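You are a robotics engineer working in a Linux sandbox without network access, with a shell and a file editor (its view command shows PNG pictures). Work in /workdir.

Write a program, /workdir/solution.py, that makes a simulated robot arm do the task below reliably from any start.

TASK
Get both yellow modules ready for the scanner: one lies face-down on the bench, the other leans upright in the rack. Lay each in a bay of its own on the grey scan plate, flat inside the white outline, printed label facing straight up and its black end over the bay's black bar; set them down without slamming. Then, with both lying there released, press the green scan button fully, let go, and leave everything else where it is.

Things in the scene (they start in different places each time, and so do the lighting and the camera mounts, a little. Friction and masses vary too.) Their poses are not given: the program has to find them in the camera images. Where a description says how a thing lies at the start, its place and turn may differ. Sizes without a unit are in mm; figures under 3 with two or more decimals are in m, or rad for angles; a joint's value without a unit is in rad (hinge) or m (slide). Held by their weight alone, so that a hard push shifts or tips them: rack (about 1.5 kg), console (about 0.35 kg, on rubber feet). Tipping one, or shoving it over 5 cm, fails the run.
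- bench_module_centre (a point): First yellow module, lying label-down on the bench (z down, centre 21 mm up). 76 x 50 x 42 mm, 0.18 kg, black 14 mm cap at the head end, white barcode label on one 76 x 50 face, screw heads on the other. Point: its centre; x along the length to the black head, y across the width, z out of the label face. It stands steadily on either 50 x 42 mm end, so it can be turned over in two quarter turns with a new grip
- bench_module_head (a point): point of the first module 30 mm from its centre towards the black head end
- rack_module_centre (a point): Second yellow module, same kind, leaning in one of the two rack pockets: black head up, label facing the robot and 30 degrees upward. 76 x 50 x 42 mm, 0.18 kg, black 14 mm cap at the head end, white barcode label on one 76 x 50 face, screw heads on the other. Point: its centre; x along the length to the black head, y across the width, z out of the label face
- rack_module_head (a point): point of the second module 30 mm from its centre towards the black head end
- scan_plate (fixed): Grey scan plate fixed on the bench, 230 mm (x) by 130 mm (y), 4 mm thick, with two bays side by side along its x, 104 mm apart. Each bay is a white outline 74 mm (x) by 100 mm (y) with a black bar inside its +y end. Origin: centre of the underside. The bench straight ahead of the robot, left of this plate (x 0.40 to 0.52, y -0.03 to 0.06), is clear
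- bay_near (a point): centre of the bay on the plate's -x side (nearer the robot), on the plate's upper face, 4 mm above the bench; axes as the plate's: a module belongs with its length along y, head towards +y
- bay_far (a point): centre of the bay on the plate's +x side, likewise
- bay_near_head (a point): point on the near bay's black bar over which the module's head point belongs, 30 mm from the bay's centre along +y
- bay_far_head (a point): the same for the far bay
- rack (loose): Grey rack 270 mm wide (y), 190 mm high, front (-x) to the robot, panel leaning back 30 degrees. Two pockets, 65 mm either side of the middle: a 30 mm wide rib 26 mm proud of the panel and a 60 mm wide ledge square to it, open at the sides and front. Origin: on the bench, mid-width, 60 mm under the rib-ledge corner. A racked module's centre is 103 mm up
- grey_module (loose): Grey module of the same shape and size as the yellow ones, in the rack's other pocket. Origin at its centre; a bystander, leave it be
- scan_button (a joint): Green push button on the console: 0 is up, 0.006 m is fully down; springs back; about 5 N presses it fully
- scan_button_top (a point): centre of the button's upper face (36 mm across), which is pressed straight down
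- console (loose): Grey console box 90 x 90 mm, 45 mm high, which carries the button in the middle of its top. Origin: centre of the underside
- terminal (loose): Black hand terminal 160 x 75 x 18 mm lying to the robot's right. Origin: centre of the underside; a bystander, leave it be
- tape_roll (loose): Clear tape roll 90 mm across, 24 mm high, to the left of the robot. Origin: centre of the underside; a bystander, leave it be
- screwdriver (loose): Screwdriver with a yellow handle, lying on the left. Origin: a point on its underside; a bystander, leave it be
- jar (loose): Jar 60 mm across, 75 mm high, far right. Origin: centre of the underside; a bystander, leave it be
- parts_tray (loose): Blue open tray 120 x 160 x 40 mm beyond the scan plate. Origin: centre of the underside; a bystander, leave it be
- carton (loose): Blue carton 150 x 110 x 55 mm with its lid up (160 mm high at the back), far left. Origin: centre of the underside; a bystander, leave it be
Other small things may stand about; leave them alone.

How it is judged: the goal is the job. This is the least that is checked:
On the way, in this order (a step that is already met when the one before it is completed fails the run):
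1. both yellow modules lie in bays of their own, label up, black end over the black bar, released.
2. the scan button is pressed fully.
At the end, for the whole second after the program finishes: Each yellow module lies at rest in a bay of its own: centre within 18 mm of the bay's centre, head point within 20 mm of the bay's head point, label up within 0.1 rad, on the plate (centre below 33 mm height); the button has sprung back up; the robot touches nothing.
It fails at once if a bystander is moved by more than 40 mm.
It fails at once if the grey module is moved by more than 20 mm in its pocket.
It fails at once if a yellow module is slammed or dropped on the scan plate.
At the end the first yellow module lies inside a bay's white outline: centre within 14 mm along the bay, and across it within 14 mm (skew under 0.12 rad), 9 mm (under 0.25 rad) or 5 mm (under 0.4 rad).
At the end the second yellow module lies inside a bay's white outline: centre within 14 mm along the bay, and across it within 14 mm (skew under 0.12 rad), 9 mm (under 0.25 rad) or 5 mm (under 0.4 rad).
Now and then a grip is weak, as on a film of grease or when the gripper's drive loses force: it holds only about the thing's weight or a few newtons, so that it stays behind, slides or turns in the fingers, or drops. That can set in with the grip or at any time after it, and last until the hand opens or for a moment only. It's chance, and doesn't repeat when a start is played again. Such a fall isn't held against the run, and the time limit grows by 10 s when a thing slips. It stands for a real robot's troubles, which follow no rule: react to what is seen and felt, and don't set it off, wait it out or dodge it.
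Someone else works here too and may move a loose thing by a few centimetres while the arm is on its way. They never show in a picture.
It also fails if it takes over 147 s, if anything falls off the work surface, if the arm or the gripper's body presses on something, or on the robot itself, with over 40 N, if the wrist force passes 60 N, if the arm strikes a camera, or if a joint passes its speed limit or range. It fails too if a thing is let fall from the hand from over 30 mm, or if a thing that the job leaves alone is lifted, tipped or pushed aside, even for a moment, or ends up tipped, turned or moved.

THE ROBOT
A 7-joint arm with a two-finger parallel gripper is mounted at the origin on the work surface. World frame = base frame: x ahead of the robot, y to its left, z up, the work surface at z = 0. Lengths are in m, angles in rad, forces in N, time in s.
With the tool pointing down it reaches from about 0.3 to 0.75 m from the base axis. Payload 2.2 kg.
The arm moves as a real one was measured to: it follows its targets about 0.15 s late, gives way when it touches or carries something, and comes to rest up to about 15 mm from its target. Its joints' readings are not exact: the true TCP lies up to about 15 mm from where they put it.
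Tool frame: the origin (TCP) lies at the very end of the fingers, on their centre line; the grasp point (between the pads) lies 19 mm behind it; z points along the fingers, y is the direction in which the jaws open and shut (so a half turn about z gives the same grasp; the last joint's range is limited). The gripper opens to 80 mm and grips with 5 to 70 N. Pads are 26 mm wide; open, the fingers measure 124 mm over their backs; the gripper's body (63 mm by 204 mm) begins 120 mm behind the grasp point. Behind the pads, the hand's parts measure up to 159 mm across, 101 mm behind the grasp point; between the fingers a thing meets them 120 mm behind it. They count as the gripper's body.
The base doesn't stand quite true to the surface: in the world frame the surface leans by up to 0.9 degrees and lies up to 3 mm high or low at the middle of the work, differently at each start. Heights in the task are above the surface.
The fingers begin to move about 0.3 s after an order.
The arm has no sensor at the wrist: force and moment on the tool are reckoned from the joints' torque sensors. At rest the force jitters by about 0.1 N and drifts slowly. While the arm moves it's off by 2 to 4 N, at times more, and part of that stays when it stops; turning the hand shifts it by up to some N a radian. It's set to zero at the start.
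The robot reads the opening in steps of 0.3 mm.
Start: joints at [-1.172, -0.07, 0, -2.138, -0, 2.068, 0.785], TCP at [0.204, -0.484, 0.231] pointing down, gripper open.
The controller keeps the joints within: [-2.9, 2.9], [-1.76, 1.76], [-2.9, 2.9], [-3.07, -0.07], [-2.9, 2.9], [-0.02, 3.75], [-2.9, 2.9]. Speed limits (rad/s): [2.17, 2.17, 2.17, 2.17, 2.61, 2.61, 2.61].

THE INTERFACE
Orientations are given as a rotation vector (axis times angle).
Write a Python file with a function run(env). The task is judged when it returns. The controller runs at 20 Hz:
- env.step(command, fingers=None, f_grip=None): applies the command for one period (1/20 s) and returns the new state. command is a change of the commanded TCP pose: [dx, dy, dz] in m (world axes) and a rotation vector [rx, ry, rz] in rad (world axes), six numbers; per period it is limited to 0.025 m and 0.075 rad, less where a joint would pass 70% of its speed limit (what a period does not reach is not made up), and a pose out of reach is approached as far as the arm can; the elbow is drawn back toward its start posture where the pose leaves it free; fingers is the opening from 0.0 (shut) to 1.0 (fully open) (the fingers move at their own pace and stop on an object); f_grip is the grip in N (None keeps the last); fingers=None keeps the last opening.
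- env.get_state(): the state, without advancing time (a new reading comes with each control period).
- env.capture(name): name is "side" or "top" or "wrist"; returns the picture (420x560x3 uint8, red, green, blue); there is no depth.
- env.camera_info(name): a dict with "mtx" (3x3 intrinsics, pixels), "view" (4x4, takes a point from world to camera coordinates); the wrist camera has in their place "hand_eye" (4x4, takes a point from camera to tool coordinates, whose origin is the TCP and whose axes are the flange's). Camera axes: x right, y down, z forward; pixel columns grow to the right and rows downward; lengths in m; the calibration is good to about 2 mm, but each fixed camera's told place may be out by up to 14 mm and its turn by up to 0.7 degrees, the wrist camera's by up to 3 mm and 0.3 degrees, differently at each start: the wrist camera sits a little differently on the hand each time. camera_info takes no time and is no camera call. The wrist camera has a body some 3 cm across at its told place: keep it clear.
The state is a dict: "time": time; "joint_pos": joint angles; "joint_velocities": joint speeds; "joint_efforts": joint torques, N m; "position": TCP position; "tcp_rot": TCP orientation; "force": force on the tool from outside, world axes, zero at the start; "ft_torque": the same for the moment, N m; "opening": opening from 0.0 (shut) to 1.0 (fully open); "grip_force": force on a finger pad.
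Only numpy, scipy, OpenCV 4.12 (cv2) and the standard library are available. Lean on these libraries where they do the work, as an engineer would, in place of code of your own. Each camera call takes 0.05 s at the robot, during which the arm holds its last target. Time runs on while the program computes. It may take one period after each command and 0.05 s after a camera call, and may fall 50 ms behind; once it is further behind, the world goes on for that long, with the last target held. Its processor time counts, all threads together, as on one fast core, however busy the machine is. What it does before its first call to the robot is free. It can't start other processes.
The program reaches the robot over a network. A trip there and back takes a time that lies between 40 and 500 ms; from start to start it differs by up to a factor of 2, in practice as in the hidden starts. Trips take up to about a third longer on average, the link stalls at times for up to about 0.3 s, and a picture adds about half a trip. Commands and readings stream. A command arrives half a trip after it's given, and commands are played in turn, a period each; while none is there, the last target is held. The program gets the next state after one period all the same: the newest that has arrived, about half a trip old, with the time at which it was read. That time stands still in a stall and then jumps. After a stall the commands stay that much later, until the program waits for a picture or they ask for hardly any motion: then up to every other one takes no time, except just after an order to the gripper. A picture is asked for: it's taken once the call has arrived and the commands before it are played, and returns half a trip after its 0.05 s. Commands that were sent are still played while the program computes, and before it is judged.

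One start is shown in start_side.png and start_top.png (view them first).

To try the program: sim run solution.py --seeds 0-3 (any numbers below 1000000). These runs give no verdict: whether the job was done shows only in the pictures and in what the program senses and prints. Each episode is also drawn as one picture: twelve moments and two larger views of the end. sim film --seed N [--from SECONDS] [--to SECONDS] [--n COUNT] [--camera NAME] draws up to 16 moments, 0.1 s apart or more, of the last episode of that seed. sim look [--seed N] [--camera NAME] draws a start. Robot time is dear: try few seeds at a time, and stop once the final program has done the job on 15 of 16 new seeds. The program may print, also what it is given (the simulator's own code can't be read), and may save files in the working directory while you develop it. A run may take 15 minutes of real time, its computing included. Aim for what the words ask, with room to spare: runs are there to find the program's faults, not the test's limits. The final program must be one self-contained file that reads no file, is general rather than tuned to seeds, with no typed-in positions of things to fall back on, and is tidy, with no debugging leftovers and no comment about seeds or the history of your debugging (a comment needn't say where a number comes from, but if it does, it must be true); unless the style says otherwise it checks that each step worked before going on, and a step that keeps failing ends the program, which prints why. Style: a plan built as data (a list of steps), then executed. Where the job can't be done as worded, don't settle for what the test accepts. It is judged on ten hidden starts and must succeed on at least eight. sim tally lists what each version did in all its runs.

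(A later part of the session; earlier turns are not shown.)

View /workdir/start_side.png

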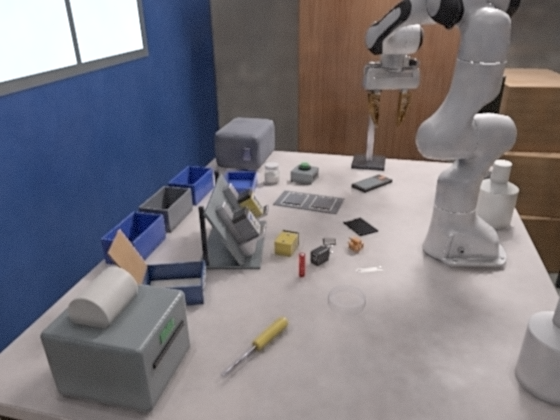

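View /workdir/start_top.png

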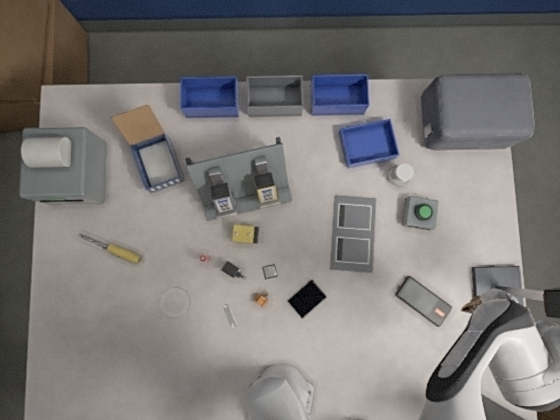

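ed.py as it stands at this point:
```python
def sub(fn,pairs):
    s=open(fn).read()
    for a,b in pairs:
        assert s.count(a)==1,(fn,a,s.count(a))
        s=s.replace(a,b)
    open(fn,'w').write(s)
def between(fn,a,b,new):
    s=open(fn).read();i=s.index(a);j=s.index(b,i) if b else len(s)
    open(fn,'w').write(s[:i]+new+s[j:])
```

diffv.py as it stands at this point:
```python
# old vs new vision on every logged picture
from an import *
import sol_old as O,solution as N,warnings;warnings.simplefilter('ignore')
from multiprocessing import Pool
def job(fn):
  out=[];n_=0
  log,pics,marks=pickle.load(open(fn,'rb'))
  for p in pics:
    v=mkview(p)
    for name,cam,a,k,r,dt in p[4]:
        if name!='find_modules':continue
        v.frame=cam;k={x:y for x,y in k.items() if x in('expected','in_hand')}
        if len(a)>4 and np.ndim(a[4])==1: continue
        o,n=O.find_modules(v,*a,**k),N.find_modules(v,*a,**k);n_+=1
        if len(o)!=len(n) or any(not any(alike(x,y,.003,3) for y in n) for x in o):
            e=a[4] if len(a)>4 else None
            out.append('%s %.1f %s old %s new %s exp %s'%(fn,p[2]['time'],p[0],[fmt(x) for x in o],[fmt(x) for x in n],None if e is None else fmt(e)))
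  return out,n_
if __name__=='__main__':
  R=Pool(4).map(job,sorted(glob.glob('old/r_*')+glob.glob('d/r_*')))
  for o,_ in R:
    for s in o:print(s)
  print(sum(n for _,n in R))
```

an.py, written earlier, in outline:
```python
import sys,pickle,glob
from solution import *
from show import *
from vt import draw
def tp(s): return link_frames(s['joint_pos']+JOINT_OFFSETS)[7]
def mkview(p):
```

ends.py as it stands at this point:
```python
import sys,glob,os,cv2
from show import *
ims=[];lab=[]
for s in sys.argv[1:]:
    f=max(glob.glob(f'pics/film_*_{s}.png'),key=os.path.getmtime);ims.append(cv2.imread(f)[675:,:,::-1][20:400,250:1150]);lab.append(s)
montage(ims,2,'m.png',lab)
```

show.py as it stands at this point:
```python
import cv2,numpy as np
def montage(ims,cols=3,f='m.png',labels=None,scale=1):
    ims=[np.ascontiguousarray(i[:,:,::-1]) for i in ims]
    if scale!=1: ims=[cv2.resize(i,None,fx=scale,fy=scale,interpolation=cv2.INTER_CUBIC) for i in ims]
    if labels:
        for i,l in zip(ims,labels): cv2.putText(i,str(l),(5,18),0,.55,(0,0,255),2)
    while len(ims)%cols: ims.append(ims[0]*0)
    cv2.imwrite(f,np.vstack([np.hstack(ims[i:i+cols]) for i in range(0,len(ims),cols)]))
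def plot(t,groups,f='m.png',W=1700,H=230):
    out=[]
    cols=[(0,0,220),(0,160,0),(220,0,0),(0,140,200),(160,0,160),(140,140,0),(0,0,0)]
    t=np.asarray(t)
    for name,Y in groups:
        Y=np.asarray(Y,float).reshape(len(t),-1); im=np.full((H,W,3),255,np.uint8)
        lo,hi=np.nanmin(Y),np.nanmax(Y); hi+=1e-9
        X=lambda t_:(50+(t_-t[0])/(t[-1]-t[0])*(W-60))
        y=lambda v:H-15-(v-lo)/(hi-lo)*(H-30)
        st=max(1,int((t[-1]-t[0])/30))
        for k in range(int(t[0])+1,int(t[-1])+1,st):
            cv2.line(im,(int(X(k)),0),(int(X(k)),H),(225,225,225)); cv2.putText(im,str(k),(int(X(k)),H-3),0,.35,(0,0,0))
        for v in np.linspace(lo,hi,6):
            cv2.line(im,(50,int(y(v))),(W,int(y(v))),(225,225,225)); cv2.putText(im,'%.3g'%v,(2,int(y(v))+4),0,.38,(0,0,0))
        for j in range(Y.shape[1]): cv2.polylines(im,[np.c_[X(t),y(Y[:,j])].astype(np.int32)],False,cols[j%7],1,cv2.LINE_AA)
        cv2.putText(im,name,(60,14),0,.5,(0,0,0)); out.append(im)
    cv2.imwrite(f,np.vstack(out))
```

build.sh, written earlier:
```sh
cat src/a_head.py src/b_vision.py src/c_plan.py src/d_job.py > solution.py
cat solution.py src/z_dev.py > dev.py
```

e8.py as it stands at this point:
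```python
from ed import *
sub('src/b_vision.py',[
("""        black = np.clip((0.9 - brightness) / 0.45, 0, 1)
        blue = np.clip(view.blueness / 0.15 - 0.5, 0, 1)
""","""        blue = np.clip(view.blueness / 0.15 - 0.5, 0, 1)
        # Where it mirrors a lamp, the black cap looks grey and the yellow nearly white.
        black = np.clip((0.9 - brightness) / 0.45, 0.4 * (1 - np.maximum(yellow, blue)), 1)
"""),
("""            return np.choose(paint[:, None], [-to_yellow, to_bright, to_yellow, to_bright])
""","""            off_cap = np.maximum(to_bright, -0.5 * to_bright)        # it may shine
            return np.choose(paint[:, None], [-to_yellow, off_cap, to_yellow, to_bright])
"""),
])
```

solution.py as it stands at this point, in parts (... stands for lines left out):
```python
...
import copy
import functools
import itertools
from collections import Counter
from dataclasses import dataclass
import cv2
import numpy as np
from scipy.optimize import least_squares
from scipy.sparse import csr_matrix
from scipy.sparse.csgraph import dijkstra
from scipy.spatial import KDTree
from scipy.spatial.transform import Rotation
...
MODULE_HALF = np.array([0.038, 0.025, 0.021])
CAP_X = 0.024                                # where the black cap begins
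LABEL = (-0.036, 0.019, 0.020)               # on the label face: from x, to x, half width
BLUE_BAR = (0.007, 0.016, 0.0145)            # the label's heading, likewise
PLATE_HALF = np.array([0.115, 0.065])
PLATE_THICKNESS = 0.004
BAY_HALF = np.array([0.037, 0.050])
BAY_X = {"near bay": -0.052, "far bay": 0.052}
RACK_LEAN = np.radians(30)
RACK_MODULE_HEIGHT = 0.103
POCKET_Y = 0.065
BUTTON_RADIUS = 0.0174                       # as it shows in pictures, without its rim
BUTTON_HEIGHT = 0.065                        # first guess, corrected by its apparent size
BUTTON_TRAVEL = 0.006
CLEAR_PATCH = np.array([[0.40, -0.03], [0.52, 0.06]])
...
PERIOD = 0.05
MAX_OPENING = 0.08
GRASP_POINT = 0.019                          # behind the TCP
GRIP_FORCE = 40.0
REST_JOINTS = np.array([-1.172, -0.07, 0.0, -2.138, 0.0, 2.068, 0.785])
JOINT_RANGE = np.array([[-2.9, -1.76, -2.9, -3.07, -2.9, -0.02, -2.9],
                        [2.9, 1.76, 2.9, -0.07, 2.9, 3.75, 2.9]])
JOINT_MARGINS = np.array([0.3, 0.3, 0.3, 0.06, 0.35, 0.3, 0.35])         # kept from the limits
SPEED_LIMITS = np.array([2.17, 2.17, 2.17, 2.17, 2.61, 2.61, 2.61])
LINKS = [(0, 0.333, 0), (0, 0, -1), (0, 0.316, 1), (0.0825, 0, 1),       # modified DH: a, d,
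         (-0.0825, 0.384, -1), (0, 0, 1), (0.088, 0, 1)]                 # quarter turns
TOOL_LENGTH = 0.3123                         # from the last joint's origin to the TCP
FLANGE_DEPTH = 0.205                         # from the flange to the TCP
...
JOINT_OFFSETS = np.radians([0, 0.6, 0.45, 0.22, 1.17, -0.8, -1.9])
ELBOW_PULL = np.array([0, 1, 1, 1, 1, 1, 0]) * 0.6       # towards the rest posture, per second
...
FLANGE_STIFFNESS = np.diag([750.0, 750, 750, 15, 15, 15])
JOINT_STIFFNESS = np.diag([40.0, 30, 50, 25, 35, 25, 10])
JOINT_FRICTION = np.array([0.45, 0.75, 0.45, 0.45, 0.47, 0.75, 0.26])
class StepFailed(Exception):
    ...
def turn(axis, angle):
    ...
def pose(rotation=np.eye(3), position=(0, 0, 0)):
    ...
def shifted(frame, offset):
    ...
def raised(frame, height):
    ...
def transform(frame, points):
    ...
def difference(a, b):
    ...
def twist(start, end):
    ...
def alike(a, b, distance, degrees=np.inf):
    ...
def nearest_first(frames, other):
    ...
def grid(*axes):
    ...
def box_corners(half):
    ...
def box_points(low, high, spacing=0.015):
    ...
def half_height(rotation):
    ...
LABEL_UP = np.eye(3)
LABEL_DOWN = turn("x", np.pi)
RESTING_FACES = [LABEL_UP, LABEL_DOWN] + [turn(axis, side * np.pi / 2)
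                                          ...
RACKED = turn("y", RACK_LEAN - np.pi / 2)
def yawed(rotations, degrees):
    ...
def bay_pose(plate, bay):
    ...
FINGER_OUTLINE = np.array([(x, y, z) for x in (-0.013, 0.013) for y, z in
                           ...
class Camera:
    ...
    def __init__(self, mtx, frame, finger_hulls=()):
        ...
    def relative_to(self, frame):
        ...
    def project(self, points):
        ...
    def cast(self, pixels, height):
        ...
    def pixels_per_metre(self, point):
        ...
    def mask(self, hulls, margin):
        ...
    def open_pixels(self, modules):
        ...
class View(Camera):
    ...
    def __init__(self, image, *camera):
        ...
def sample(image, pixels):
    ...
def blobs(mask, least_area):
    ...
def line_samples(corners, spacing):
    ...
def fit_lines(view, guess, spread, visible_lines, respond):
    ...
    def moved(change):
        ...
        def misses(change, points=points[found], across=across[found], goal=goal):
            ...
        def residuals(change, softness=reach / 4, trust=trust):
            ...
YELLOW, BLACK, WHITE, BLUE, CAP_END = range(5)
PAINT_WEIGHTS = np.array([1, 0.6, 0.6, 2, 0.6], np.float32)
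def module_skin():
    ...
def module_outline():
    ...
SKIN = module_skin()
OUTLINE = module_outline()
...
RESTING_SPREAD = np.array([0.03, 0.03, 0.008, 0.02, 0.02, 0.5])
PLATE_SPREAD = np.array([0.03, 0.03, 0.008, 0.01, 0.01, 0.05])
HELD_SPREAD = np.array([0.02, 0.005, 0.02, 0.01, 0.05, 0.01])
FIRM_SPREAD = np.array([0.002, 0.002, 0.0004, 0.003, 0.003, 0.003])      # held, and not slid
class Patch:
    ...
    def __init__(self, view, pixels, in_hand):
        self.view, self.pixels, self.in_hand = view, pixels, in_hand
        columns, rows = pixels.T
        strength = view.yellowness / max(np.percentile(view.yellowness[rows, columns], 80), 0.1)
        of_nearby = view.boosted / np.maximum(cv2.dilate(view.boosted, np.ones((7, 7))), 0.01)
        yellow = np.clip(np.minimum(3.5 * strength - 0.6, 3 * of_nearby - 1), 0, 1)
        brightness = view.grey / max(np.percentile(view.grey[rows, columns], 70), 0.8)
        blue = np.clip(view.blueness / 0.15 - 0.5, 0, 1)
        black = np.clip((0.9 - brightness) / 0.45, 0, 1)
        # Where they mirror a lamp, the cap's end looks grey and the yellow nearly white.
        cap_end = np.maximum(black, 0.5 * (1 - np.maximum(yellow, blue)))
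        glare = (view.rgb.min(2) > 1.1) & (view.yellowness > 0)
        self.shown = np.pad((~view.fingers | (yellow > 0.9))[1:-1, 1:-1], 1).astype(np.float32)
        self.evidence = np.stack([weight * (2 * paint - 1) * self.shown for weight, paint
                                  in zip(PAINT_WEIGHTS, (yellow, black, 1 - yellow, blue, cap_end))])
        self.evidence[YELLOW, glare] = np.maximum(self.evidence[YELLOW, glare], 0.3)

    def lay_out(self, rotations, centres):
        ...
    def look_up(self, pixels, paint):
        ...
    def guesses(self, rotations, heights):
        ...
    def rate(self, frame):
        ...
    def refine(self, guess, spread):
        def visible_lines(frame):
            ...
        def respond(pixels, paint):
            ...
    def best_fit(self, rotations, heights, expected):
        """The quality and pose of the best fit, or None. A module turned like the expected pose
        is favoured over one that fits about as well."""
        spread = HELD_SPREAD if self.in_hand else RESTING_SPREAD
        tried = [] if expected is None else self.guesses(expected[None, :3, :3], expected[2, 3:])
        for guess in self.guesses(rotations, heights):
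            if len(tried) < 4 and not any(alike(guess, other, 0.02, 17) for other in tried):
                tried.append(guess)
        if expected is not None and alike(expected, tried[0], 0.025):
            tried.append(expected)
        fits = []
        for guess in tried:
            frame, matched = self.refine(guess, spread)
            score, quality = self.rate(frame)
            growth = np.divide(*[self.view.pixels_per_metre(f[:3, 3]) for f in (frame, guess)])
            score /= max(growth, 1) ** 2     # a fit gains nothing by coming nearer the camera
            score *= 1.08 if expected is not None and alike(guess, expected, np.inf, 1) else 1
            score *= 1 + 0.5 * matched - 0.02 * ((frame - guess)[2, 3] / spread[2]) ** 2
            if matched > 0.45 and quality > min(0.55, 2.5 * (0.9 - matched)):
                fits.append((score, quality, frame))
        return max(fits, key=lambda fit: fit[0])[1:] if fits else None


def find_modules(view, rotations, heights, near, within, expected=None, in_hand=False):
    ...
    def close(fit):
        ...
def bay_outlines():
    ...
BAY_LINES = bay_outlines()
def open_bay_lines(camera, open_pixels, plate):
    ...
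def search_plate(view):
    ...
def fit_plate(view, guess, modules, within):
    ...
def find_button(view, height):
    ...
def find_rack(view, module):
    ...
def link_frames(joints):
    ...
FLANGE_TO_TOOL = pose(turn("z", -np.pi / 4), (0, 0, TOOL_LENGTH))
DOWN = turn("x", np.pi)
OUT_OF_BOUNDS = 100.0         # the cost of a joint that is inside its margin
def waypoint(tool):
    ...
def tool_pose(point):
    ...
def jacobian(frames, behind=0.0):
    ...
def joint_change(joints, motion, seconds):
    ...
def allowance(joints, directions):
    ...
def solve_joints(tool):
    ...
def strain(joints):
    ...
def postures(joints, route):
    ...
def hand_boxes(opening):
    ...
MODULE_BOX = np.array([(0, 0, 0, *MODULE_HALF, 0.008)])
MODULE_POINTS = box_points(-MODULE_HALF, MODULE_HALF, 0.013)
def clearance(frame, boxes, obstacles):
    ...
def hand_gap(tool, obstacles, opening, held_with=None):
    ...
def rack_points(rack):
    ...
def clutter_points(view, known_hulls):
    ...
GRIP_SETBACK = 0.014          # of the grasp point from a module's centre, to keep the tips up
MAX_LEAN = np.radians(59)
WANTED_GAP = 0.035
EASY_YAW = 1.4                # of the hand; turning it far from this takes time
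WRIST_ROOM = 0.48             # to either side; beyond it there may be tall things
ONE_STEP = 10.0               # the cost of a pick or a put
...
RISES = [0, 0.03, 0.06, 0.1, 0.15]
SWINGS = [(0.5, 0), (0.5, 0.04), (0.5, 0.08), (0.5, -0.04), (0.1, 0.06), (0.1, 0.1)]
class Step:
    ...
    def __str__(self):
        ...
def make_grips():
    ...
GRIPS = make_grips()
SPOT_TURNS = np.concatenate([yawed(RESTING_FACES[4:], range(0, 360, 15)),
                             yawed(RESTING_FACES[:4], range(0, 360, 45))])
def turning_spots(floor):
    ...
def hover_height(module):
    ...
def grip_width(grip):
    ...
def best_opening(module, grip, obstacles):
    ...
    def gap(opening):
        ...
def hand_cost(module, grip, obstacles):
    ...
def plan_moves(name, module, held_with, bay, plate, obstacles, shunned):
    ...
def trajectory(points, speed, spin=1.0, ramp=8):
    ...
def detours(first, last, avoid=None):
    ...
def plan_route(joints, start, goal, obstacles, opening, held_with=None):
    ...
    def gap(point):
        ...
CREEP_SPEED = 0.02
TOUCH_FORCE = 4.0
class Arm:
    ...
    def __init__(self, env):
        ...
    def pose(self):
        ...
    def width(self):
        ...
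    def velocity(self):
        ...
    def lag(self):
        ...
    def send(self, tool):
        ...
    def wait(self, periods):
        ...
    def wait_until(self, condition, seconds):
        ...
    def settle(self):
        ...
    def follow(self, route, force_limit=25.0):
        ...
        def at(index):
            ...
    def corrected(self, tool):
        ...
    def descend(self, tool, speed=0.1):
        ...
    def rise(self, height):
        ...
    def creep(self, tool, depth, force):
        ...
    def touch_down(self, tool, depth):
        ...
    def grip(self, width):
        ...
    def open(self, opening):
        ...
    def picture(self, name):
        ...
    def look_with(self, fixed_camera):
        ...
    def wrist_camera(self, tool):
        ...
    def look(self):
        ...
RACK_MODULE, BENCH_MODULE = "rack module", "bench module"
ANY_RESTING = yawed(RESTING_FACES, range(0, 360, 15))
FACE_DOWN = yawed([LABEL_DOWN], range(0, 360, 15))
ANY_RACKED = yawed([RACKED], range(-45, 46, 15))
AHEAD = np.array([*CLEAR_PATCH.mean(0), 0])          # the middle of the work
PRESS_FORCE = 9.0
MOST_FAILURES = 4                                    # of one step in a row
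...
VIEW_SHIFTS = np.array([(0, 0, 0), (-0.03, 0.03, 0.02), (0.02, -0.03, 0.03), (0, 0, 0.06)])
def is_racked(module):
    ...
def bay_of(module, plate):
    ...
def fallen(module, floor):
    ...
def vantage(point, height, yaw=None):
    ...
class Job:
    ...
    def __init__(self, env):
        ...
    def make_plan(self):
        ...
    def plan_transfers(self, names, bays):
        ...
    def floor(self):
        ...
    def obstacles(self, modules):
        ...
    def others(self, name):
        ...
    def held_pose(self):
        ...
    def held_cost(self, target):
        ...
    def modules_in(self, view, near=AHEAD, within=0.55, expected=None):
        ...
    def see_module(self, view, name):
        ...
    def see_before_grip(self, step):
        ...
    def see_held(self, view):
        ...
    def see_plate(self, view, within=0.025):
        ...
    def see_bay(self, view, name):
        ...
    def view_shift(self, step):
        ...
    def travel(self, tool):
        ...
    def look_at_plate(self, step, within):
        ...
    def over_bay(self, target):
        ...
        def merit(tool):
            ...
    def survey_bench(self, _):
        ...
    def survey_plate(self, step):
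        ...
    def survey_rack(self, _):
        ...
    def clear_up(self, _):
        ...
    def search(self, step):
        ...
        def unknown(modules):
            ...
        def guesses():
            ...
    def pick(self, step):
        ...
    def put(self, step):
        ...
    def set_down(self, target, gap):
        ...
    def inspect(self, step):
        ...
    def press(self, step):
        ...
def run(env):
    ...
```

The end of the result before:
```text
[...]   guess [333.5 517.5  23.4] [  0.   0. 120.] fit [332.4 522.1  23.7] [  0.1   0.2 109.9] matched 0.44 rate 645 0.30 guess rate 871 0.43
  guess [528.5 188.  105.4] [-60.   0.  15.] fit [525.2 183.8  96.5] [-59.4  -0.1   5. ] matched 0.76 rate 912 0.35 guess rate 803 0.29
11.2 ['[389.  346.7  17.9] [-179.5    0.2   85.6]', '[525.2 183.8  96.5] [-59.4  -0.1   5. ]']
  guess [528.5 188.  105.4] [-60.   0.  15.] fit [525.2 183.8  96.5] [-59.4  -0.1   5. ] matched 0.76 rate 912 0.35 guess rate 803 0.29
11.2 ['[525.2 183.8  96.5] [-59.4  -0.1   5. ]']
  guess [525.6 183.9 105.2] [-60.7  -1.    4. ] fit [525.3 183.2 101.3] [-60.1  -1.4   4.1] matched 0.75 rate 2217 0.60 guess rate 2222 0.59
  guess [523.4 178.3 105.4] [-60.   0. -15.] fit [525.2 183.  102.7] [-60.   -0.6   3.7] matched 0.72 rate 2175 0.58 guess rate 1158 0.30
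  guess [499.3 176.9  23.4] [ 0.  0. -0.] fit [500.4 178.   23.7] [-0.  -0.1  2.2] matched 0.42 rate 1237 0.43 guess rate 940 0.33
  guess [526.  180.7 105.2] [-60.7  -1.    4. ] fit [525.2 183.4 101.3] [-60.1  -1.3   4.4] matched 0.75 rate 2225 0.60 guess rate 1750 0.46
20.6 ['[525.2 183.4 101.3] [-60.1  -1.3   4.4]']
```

```bash
cd /workdir && export OMP_NUM_THREADS=1 OPENBLAS_NUM_THREADS=1; awk -F'array' 'NF==3' t_new.txt; sed -n 366p solution.py; cp solution.py sol_old.py; cat > e10.py <<'E'
from ed import *
sub('src/b_vision.py',[
("""            if matched > 0.45 and quality > min(0.55, 2.5 * (0.9 - matched)):
""","""            # Well-matched edges make up for poor colours, the more so where a module is expected.
            surely = 0.75 if expected is not None and alike(frame, expected, 0.015, 8) else 0.9
            if matched > 0.45 and quality > np.clip(2.5 * (surely - matched), 0.05, 0.55):
"""),
("""        self.evidence = np.stack([weight * (2 * paint - 1) * self.shown for weight, paint
                                  in zip(PAINT_WEIGHTS, (yellow, black, 1 - yellow, blue, cap_end))])
""","""        paints = np.stack([yellow, black, 1 - yellow, blue, cap_end])
        self.evidence = PAINT_WEIGHTS[:, None, None] * (2 * paints - 1) * self.shown
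"""),
])
E
python3 e10.py; sh build.sh; awk 'length>100{print FILENAME": "FNR": "length}' solution.py; python3 diffv.py; cat > t_shun.py <<'E'
from an import *
for fn in sorted(glob.glob('d/r_*')):
    log,pics,marks=pickle.load(open(fn,'rb'))
    m=[m for m in marks if m[0]=='plan' and m[3][0]['action']=='pick'][0]
    j=Job.__new__(Job);j.__dict__.update(m[4]);j.blind_grips=[]
    for k in range(4):
        p=j.make_plan();T=j.modules[RACK_MODULE]@p[0].grip;print(len(p),waypoint(T)[3:]*57.3,[str(s) for s in p[:2]]);j.blind_grips.append(p[0].grip)
E
python3 t_shun.py; mv d/r_* old/; sim run dev.py --seeds 112,115 | grep -v "s  survey\|drawn" | cut -c1-200; sim tally | tail -2;  for f in d/r_*; do python3 an.py $f 5 25 2>/dev/null | cut -c1-180; cp m.png m_$(basename $f .pkl).png; done; python3 -c "
import cv2,glob,numpy as np
cv2.imwrite('m.png',np.vstack([cv2.imread(f)[:760] for f in sorted(glob.glob('m_r_*.png'))]))"; rm m_r_*
```

View /workdir/m.png

```text
37 [ 0.441 -0.276] 4 [ 0.443 -0.538] [(array([0.504, 0.194, 0.023]), -94), (array([ 0.656, -0.036,  0.025]), 85)] 0.29
                                  in zip(PAINT_WEIGHTS, (yellow, black, 1 - yellow, blue, cap_end))])
545
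8 [  1.2 -14.4   6. ] ['pick rack module', 'put rack module -> near bay']
8 [  4.4 -44.3   6.1] ['pick rack module', 'put rack module -> far bay']
8 [  1.2 -14.4   6. ] ['pick rack module', 'put rack module -> near bay']
8 [  4.4 -44.3   6.1] ['pick rack module', 'put rack module -> far bay']
8 [  1.3 -25.4   5.8] ['pick rack module', 'put rack module -> near bay']
10 [-0.7 -5.5  5.6] ['pick rack module', 'put rack module -> turning spot']
10 [  0.3 -15.5 185.7] ['pick rack module', 'put rack module -> turning spot']
10 [  2.3 -35.4 185.9] ['pick rack module', 'put rack module -> turning spot']
seed 112: ran (83.6 s, 2.79 s of it while the program computed)
  peaks (forces smoothed over 0.04 s; joint_speed as a share of its limit): {'wrist_N': 19.0, 'joint_speed': 0.52}
  printed:
      5.7 s  pick rack module
     14.9 s  put rack module -> near bay
     25.8 s  pick bench module
     35.6 s  put bench module -> turning spot
     47.4 s  pick bench module
     57.5 s  put bench module -> far bay
     68.4 s  inspect
    rack module: in the near bay, +0.9 mm along, -1.5 mm across, +0.011 rad skew
    bench module: in the far bay, +2.2 mm along, +0.5 mm across, +0.011 rad skew
     71.9 s  press
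    button: pressed to its stop with 19 N, and let go
     81.2 s  done
    /workdir/d/r_226818568.pkl lag 15
seed 115: ran (78.48 s, 2.77 s of it while the program computed)
  peaks (forces smoothed over 0.04 s; joint_speed as a share of its limit): {'wrist_N': 22.4, 'joint_speed': 0.56}
  printed:
      5.8 s  pick rack module
     14.4 s  put rack module -> near bay
     24.1 s  pick bench module
     33.9 s  put bench module -> turning spot
     44.7 s  pick bench module
     54.2 s  put bench module -> far bay
     64.1 s  inspect
    rack module: in the near bay, +3.2 mm along, -2.3 mm across, +0.008 rad skew
    bench module: in the far bay, +0.3 mm along, -0.8 mm across, -0.001 rad skew
     67.4 s  press
    button: pressed to its stop with 20 N, and let go
     76.3 s  done
    /workdir/d/r_226813561.pkl lag 12
2 run
version 17, dev.py: 2 runs, on seeds 112,115; peak wrist force 22 N, highest fall 0 mm, largest shift of a thing to be left alone 0 mm
The program as it stands hasn't run.
5.8 wrist tool [458.6  42.5 278.5   2.6 -21.3  -0. ] op 79.8 F 0
      mod 7  0.17s ['[616.9 -50.9  98.2] [-59.9  -0.5   5.6]'] 
      mod 24  0.10s ['[520.  351.2  16.6] [179.7  -0.2  71.3]'] exp [524.  343.4  23. ] [179.8  -0.   69.7]
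8.3 wrist tool [621.1 -50.9 172.5   4.4 -16.3   5.2] op 79.8 F 0
      mod 151  0.12s ['[614.3 -51.1  97.8] [-59.4   0.2   7. ]'] exp [616.9 -50.9  98.2] [-59.9  -0.5   5.6]
10.5 wrist tool [610.3 -51.3 102.8   1.8 -14.1   7.2] op 79.8 F 0
      mod 151  0.13s ['[612.6 -51.9  97.7] [-58.9  -0.    5.9]'] exp [614.3 -51.1  97.8] [-59.4   0.2   7. ]
14.4 wrist tool [614.5 -52.2 175.1   1.2 -13.8   6.2] op 47.8 F 40
      mod 36 held 0.24s [] exp [-0.2 -0.  -2.9] [ 135.    0. -180.]
17.9 wrist tool [ 454.9 -227.7   77.9  -38.7   -7.5  104.5] op 47.8 F 40
      mod 36 held 0.03s ['[ 0.5  0.3 -3.6] [ 135.   -0. -180.]'] exp [-0.2 -0.  -2.9] [ 135.    0. -180.]
      plate [ 506.  -217.3    3.3] [ 0.1 -0.1 15.8]
24.1 wrist tool [ 461.6 -235.6   84.1  -44.6  -13.2  106.1] op 79.8 F 0
      mod 151  0.15s ['[ 457.1 -230.4   23.6] [  0.6   0.4 106. ]'] exp [ 456.4 -232.2   22.3] [  0.8   0.  105.9]
      plate [ 506.4 -217.5    3.6] [ 0.  -0.1 15.7]
5.7 wrist tool [458.7  43.1 280.9   3.  -20.7   0.1] op 79.8 F 0
      mod 7  0.10s ['[525.4 183.2 108.2] [-60.3  -1.    4.5]'] 
      mod 24  0.09s ['[386.6 344.2  21.7] [-179.8    0.2   87.5]'] exp [389.4 346.4  23.1] [-180.    -0.1   84.7]
8.4 wrist tool [528.1 181.5 184.2   4.6 -25.7   4.9] op 79.8 F 0
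      mod 151  0.12s ['[525.8 182.5 100.8] [-59.7  -1.2   3.8]'] exp [525.4 183.2 108.2] [-60.3  -1.    4.5]
10.8 wrist tool [525.  181.1 105.1   0.2 -24.7   4.2] op 79.8 F 0
      mod 151  0.12s ['[524.3 184.3 100.8] [-59.3  -0.8   4.8]'] exp [525.8 182.5 100.8] [-59.7  -1.2   3.8]
14.9 wrist tool [527.9 183.8 178.4   0.8 -24.3   4.7] op 47.8 F 40
      mod 36 held 0.22s ['[-0.1  2.4 -3.2] [145.5   0.  180. ]'] exp [-0.1 -0.  -3.8] [145.   0. 180.]
18.6 wrist tool [ 434.8 -178.7   79.9  -30.5    7.9   77.6] op 47.8 F 40
      mod 36 held 0.04s ['[ 0.2  2.5 -3.7] [145.4   0.  179.9]'] exp [-0.1  2.4 -3.2] [145.5   0.  180. ]
      plate [ 490.5 -186.7    5.3] [ -0.9  -0.3 -10.9]
```

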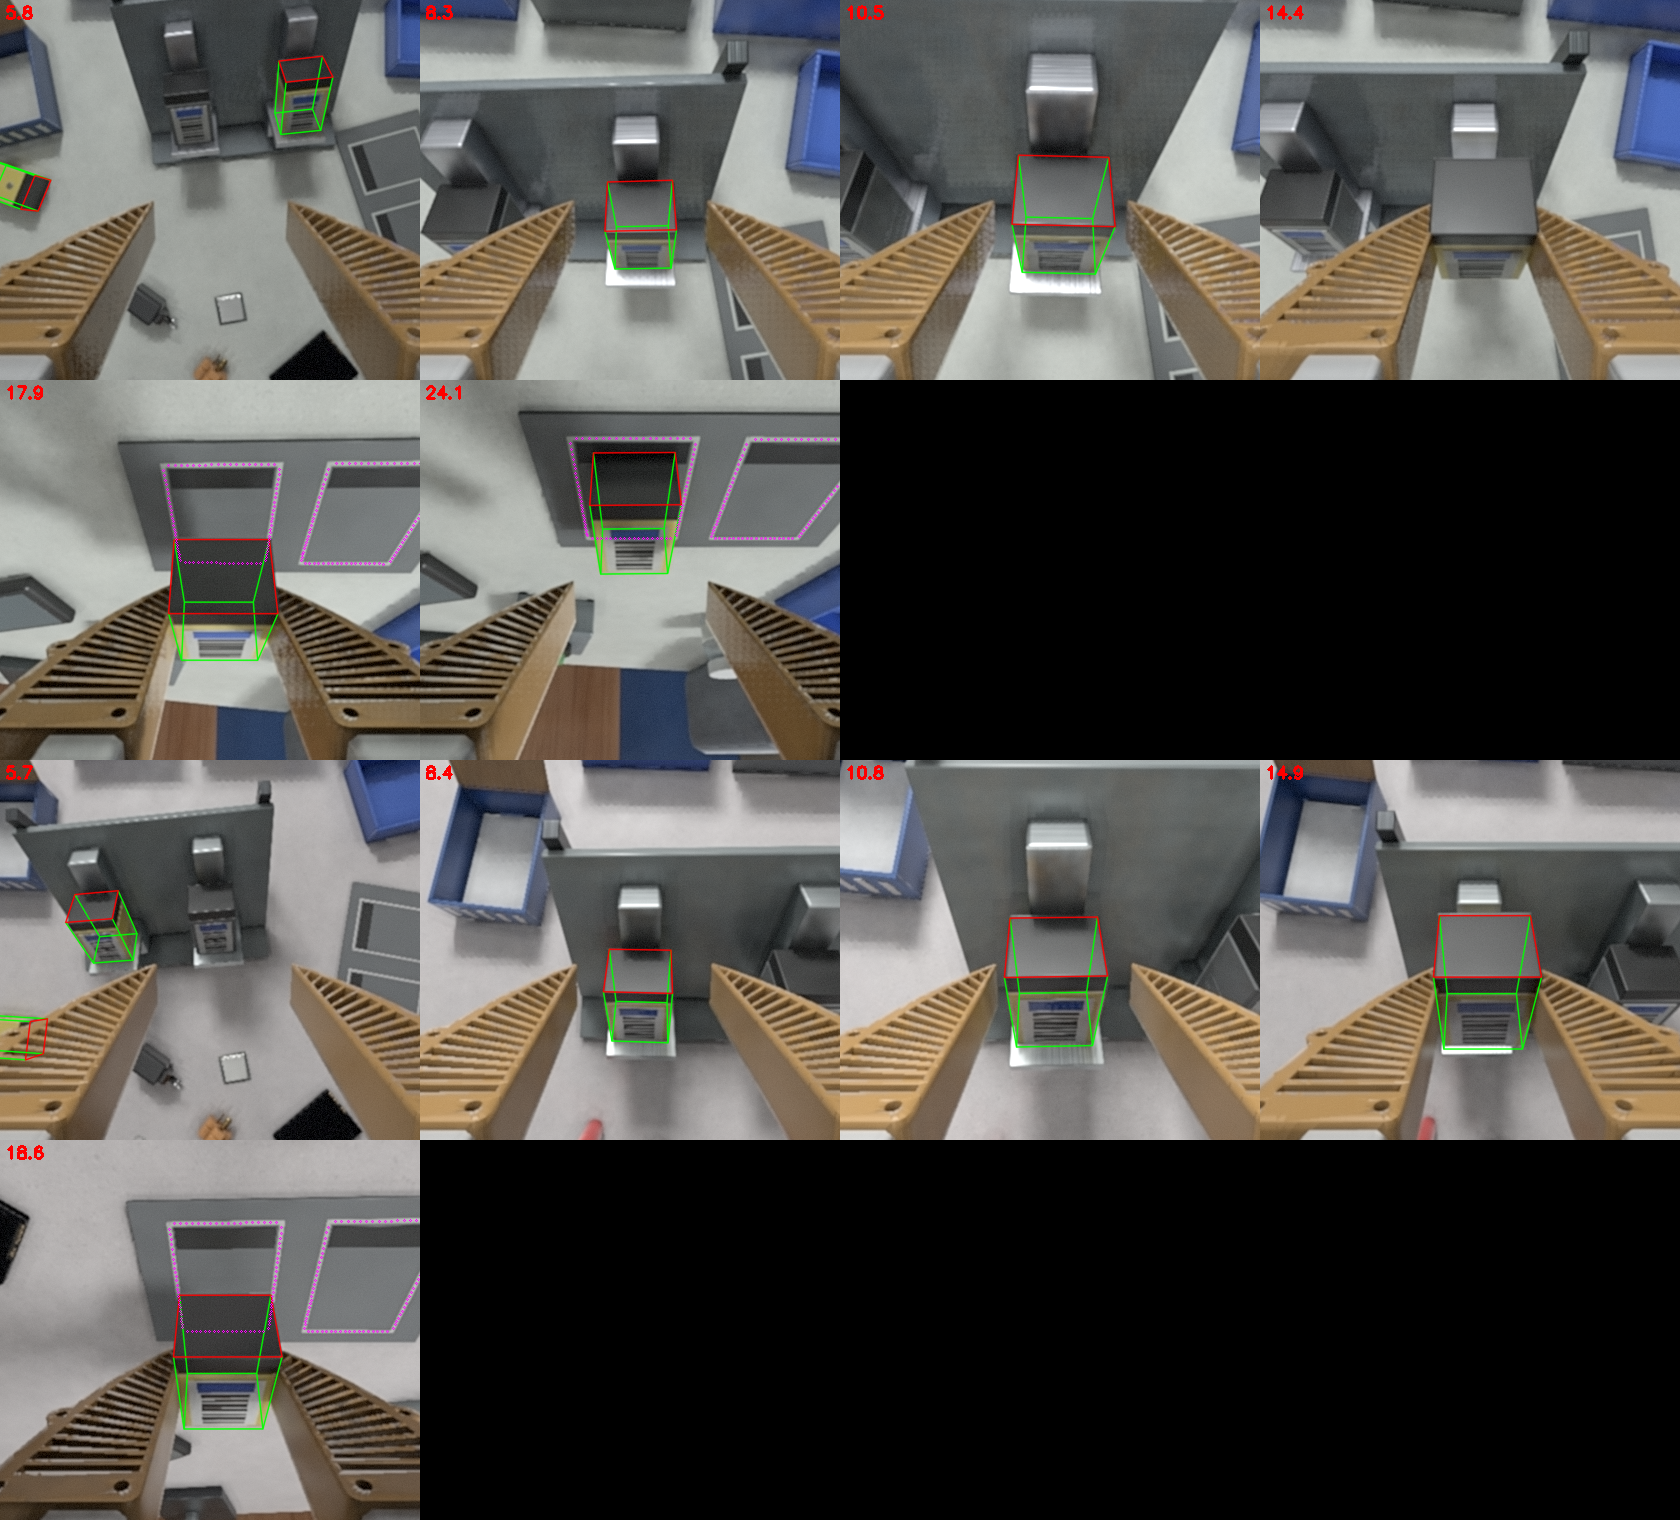

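```bash
cd /workdir && md5sum solution.py; sim run solution.py --seeds 200-207 | grep -v "s  survey\|drawn\|s  pick [a-z]* module$\|s  put [a-z]* module -> [a-z]* [a-z]*$\|printed\|s  inspect$\|s  press$" | cut -c1-200; sim tally | tail -1; python3 ends.py 200 201 202 203 204 205 206 207
```

View /workdir/m.png

```text
5073b1a735dcdadea7595a8ee1fd7db0  solution.py
seed 200: ran (82.83 s, 2.61 s of it while the program computed)
  peaks (forces smoothed over 0.04 s; joint_speed as a share of its limit): {'wrist_N': 20.92, 'joint_speed': 0.56}
    rack module: in the far bay, -0.1 mm along, -1.0 mm across, -0.002 rad skew
    bench module: in the near bay, +2.0 mm along, -0.7 mm across, +0.019 rad skew
    button: pressed to its stop with 21 N, and let go
     81.0 s  done
seed 201: ran (81.98 s, 2.37 s of it while the program computed)
  peaks (forces smoothed over 0.04 s; joint_speed as a share of its limit): {'wrist_N': 23.15, 'joint_speed': 0.56}
    rack module: in the near bay, -0.3 mm along, -1.4 mm across, -0.003 rad skew
    bench module: in the far bay, +1.8 mm along, +2.7 mm across, +0.016 rad skew
    button: pressed to its stop with 23 N, and let go
     80.1 s  done
seed 202: ran (72.77 s, 2.4 s of it while the program computed)
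  peaks (forces smoothed over 0.04 s; joint_speed as a share of its limit): {'wrist_N': 18.44, 'joint_speed': 0.56}
    rack module: in the near bay, -1.2 mm along, -1.9 mm across, +0.007 rad skew
    bench module: in the far bay, +1.3 mm along, +2.1 mm across, +0.011 rad skew
    button: pressed to its stop with 19 N, and let go
     71.1 s  done
seed 203: ran (78.98 s, 4.47 s of it while the program computed)
  peaks (forces smoothed over 0.04 s; joint_speed as a share of its limit): {'wrist_N': 19.83, 'joint_speed': 0.5}; upsets: ['bench_module was moved 23 mm at 28.2 s']
    rack module: in the far bay, -0.8 mm along, -0.3 mm across, +0.000 rad skew
    bench module: in the near bay, +2.8 mm along, +0.8 mm across, +0.020 rad skew
    button: pressed to its stop with 18 N, and let go
     77.3 s  done
seed 204: ran (72.0 s, 2.36 s of it while the program computed)
  peaks (forces smoothed over 0.04 s; joint_speed as a share of its limit): {'wrist_N': 21.64, 'joint_speed': 0.55}
    rack module: in the near bay, -0.8 mm along, -1.9 mm across, +0.011 rad skew
    bench module: in the far bay, +1.8 mm along, +1.9 mm across, +0.014 rad skew
    button: pressed to its stop with 17 N, and let go
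     70.3 s  done
seed 205: ran (93.33 s, 3.59 s of it while the program computed)
  peaks (forces smoothed over 0.04 s; joint_speed as a share of its limit): {'wrist_N': 18.0, 'joint_speed': 0.53}; upsets: ['bench_module was moved 21 mm at 27.9 s']
     34.7 s  pick bench module failed: the module slipped out of the fingers
     34.7 s  clear_up
     35.4 s  search bench module
    rack module: in the near bay, +0.5 mm along, -2.6 mm across, +0.003 rad skew
    bench module: in the far bay, +1.4 mm along, +1.5 mm across, -0.000 rad skew
    button: pressed to its stop with 19 N, and let go
     91.5 s  done
seed 206: ran (76.18 s, 2.26 s of it while the program computed)
  peaks (forces smoothed over 0.04 s; joint_speed as a share of its limit): {'wrist_N': 22.95, 'joint_speed': 0.56}; upsets: ['bench_module was moved 22 mm at 25.3 s']
    rack module: in the near bay, -0.4 mm along, -0.7 mm across, -0.001 rad skew
    bench module: in the far bay, +2.2 mm along, -0.4 mm across, +0.016 rad skew
    button: pressed to its stop with 20 N, and let go
     74.4 s  done
seed 207: ran (83.42 s, 3.89 s of it while the program computed)
  peaks (forces smoothed over 0.04 s; joint_speed as a share of its limit): {'wrist_N': 14.4, 'joint_speed': 0.57}; upsets: ['bench_module was moved 16 mm at 6.7 s']
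     30.2 s  pick bench module failed: the module slipped out of the fingers
     30.2 s  clear_up
     30.9 s  search bench module
    rack module: in the near bay, -1.5 mm along, -0.9 mm across, +0.009 rad skew
    bench module: in the far bay, -0.1 mm along, +1.9 mm across, +0.003 rad skew
    button: pressed to its stop with 17 N, and let go
     81.8 s  done
8 run
version 18, solution.py as it stands: 8 runs, on seeds 200-207; peak wrist force 23 N, highest fall 0 mm, largest shift of a thing to be left alone 24 mm
```

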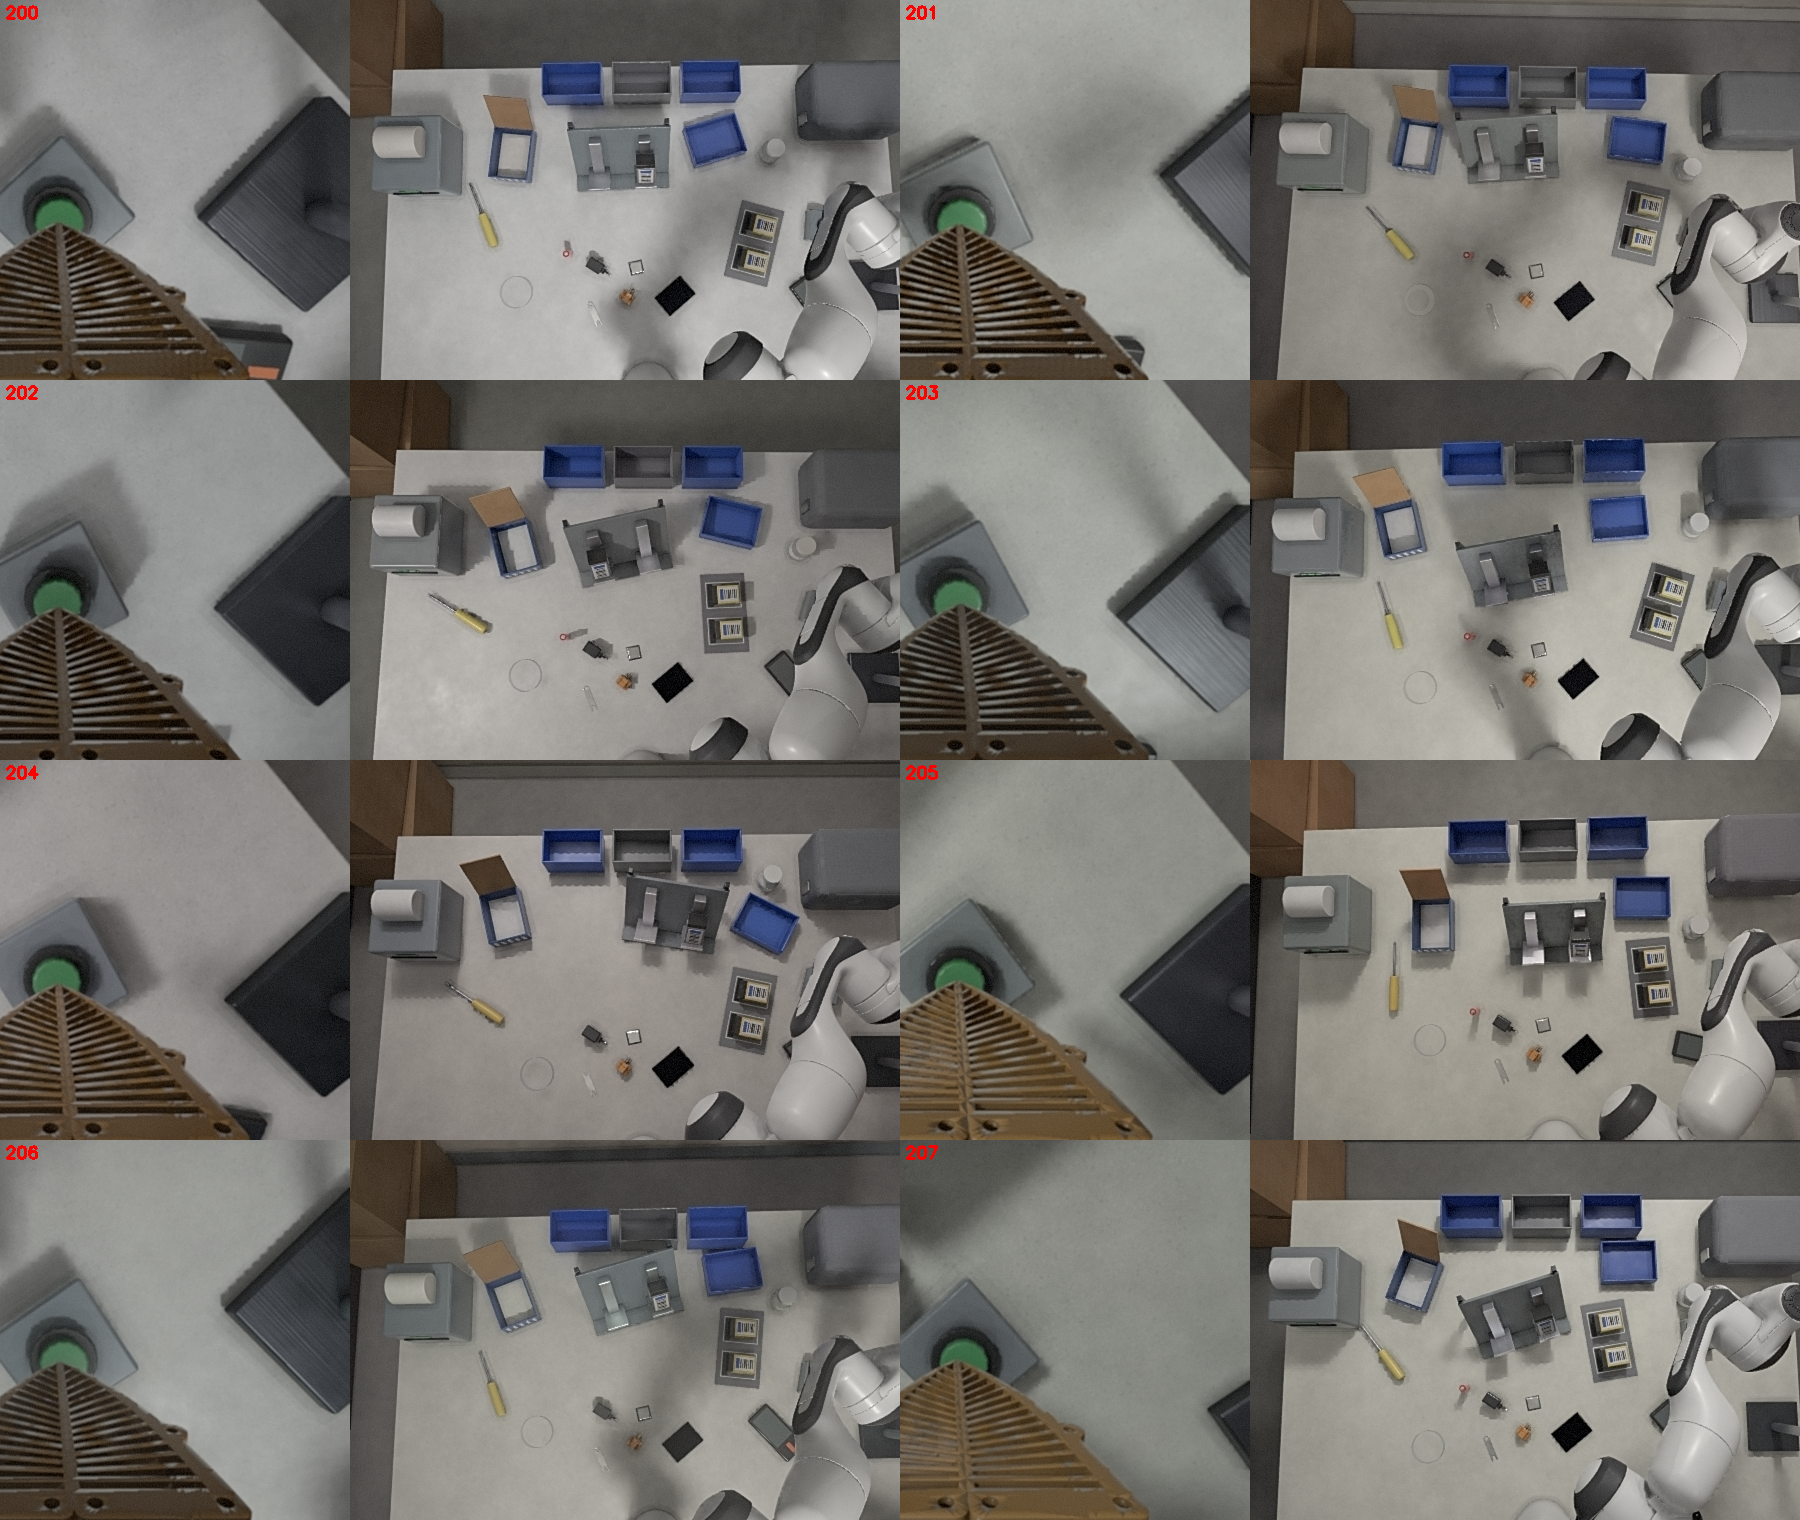

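```bash
cd /workdir && cat > moved.py <<'E'
import sys,glob,os,cv2,subprocess,numpy as np
from show import *
ims=[]
for s in sys.argv[1:]:
    f=max(glob.glob(f'pics/film_*_{s}.png'),key=os.path.getmtime);e=cv2.imread(f)[675:,600:]
    p=subprocess.run(['sim','look','--seed',s,'--camera','top'],capture_output=True,text=True).stdout.split()[-1]
    a=cv2.resize(cv2.imread(p),(600,450),interpolation=cv2.INTER_CUBIC)
    a,e=(cv2.cvtColor(x,cv2.COLOR_BGR2GRAY) for x in(a,e));ims.append(np.dstack([a,e,e])[60:360,60:540])
montage(ims,3,'m.png',sys.argv[1:],1.3)
E
python3 moved.py 200 201 202 203 204 205 206 207
```

View /workdir/m.png

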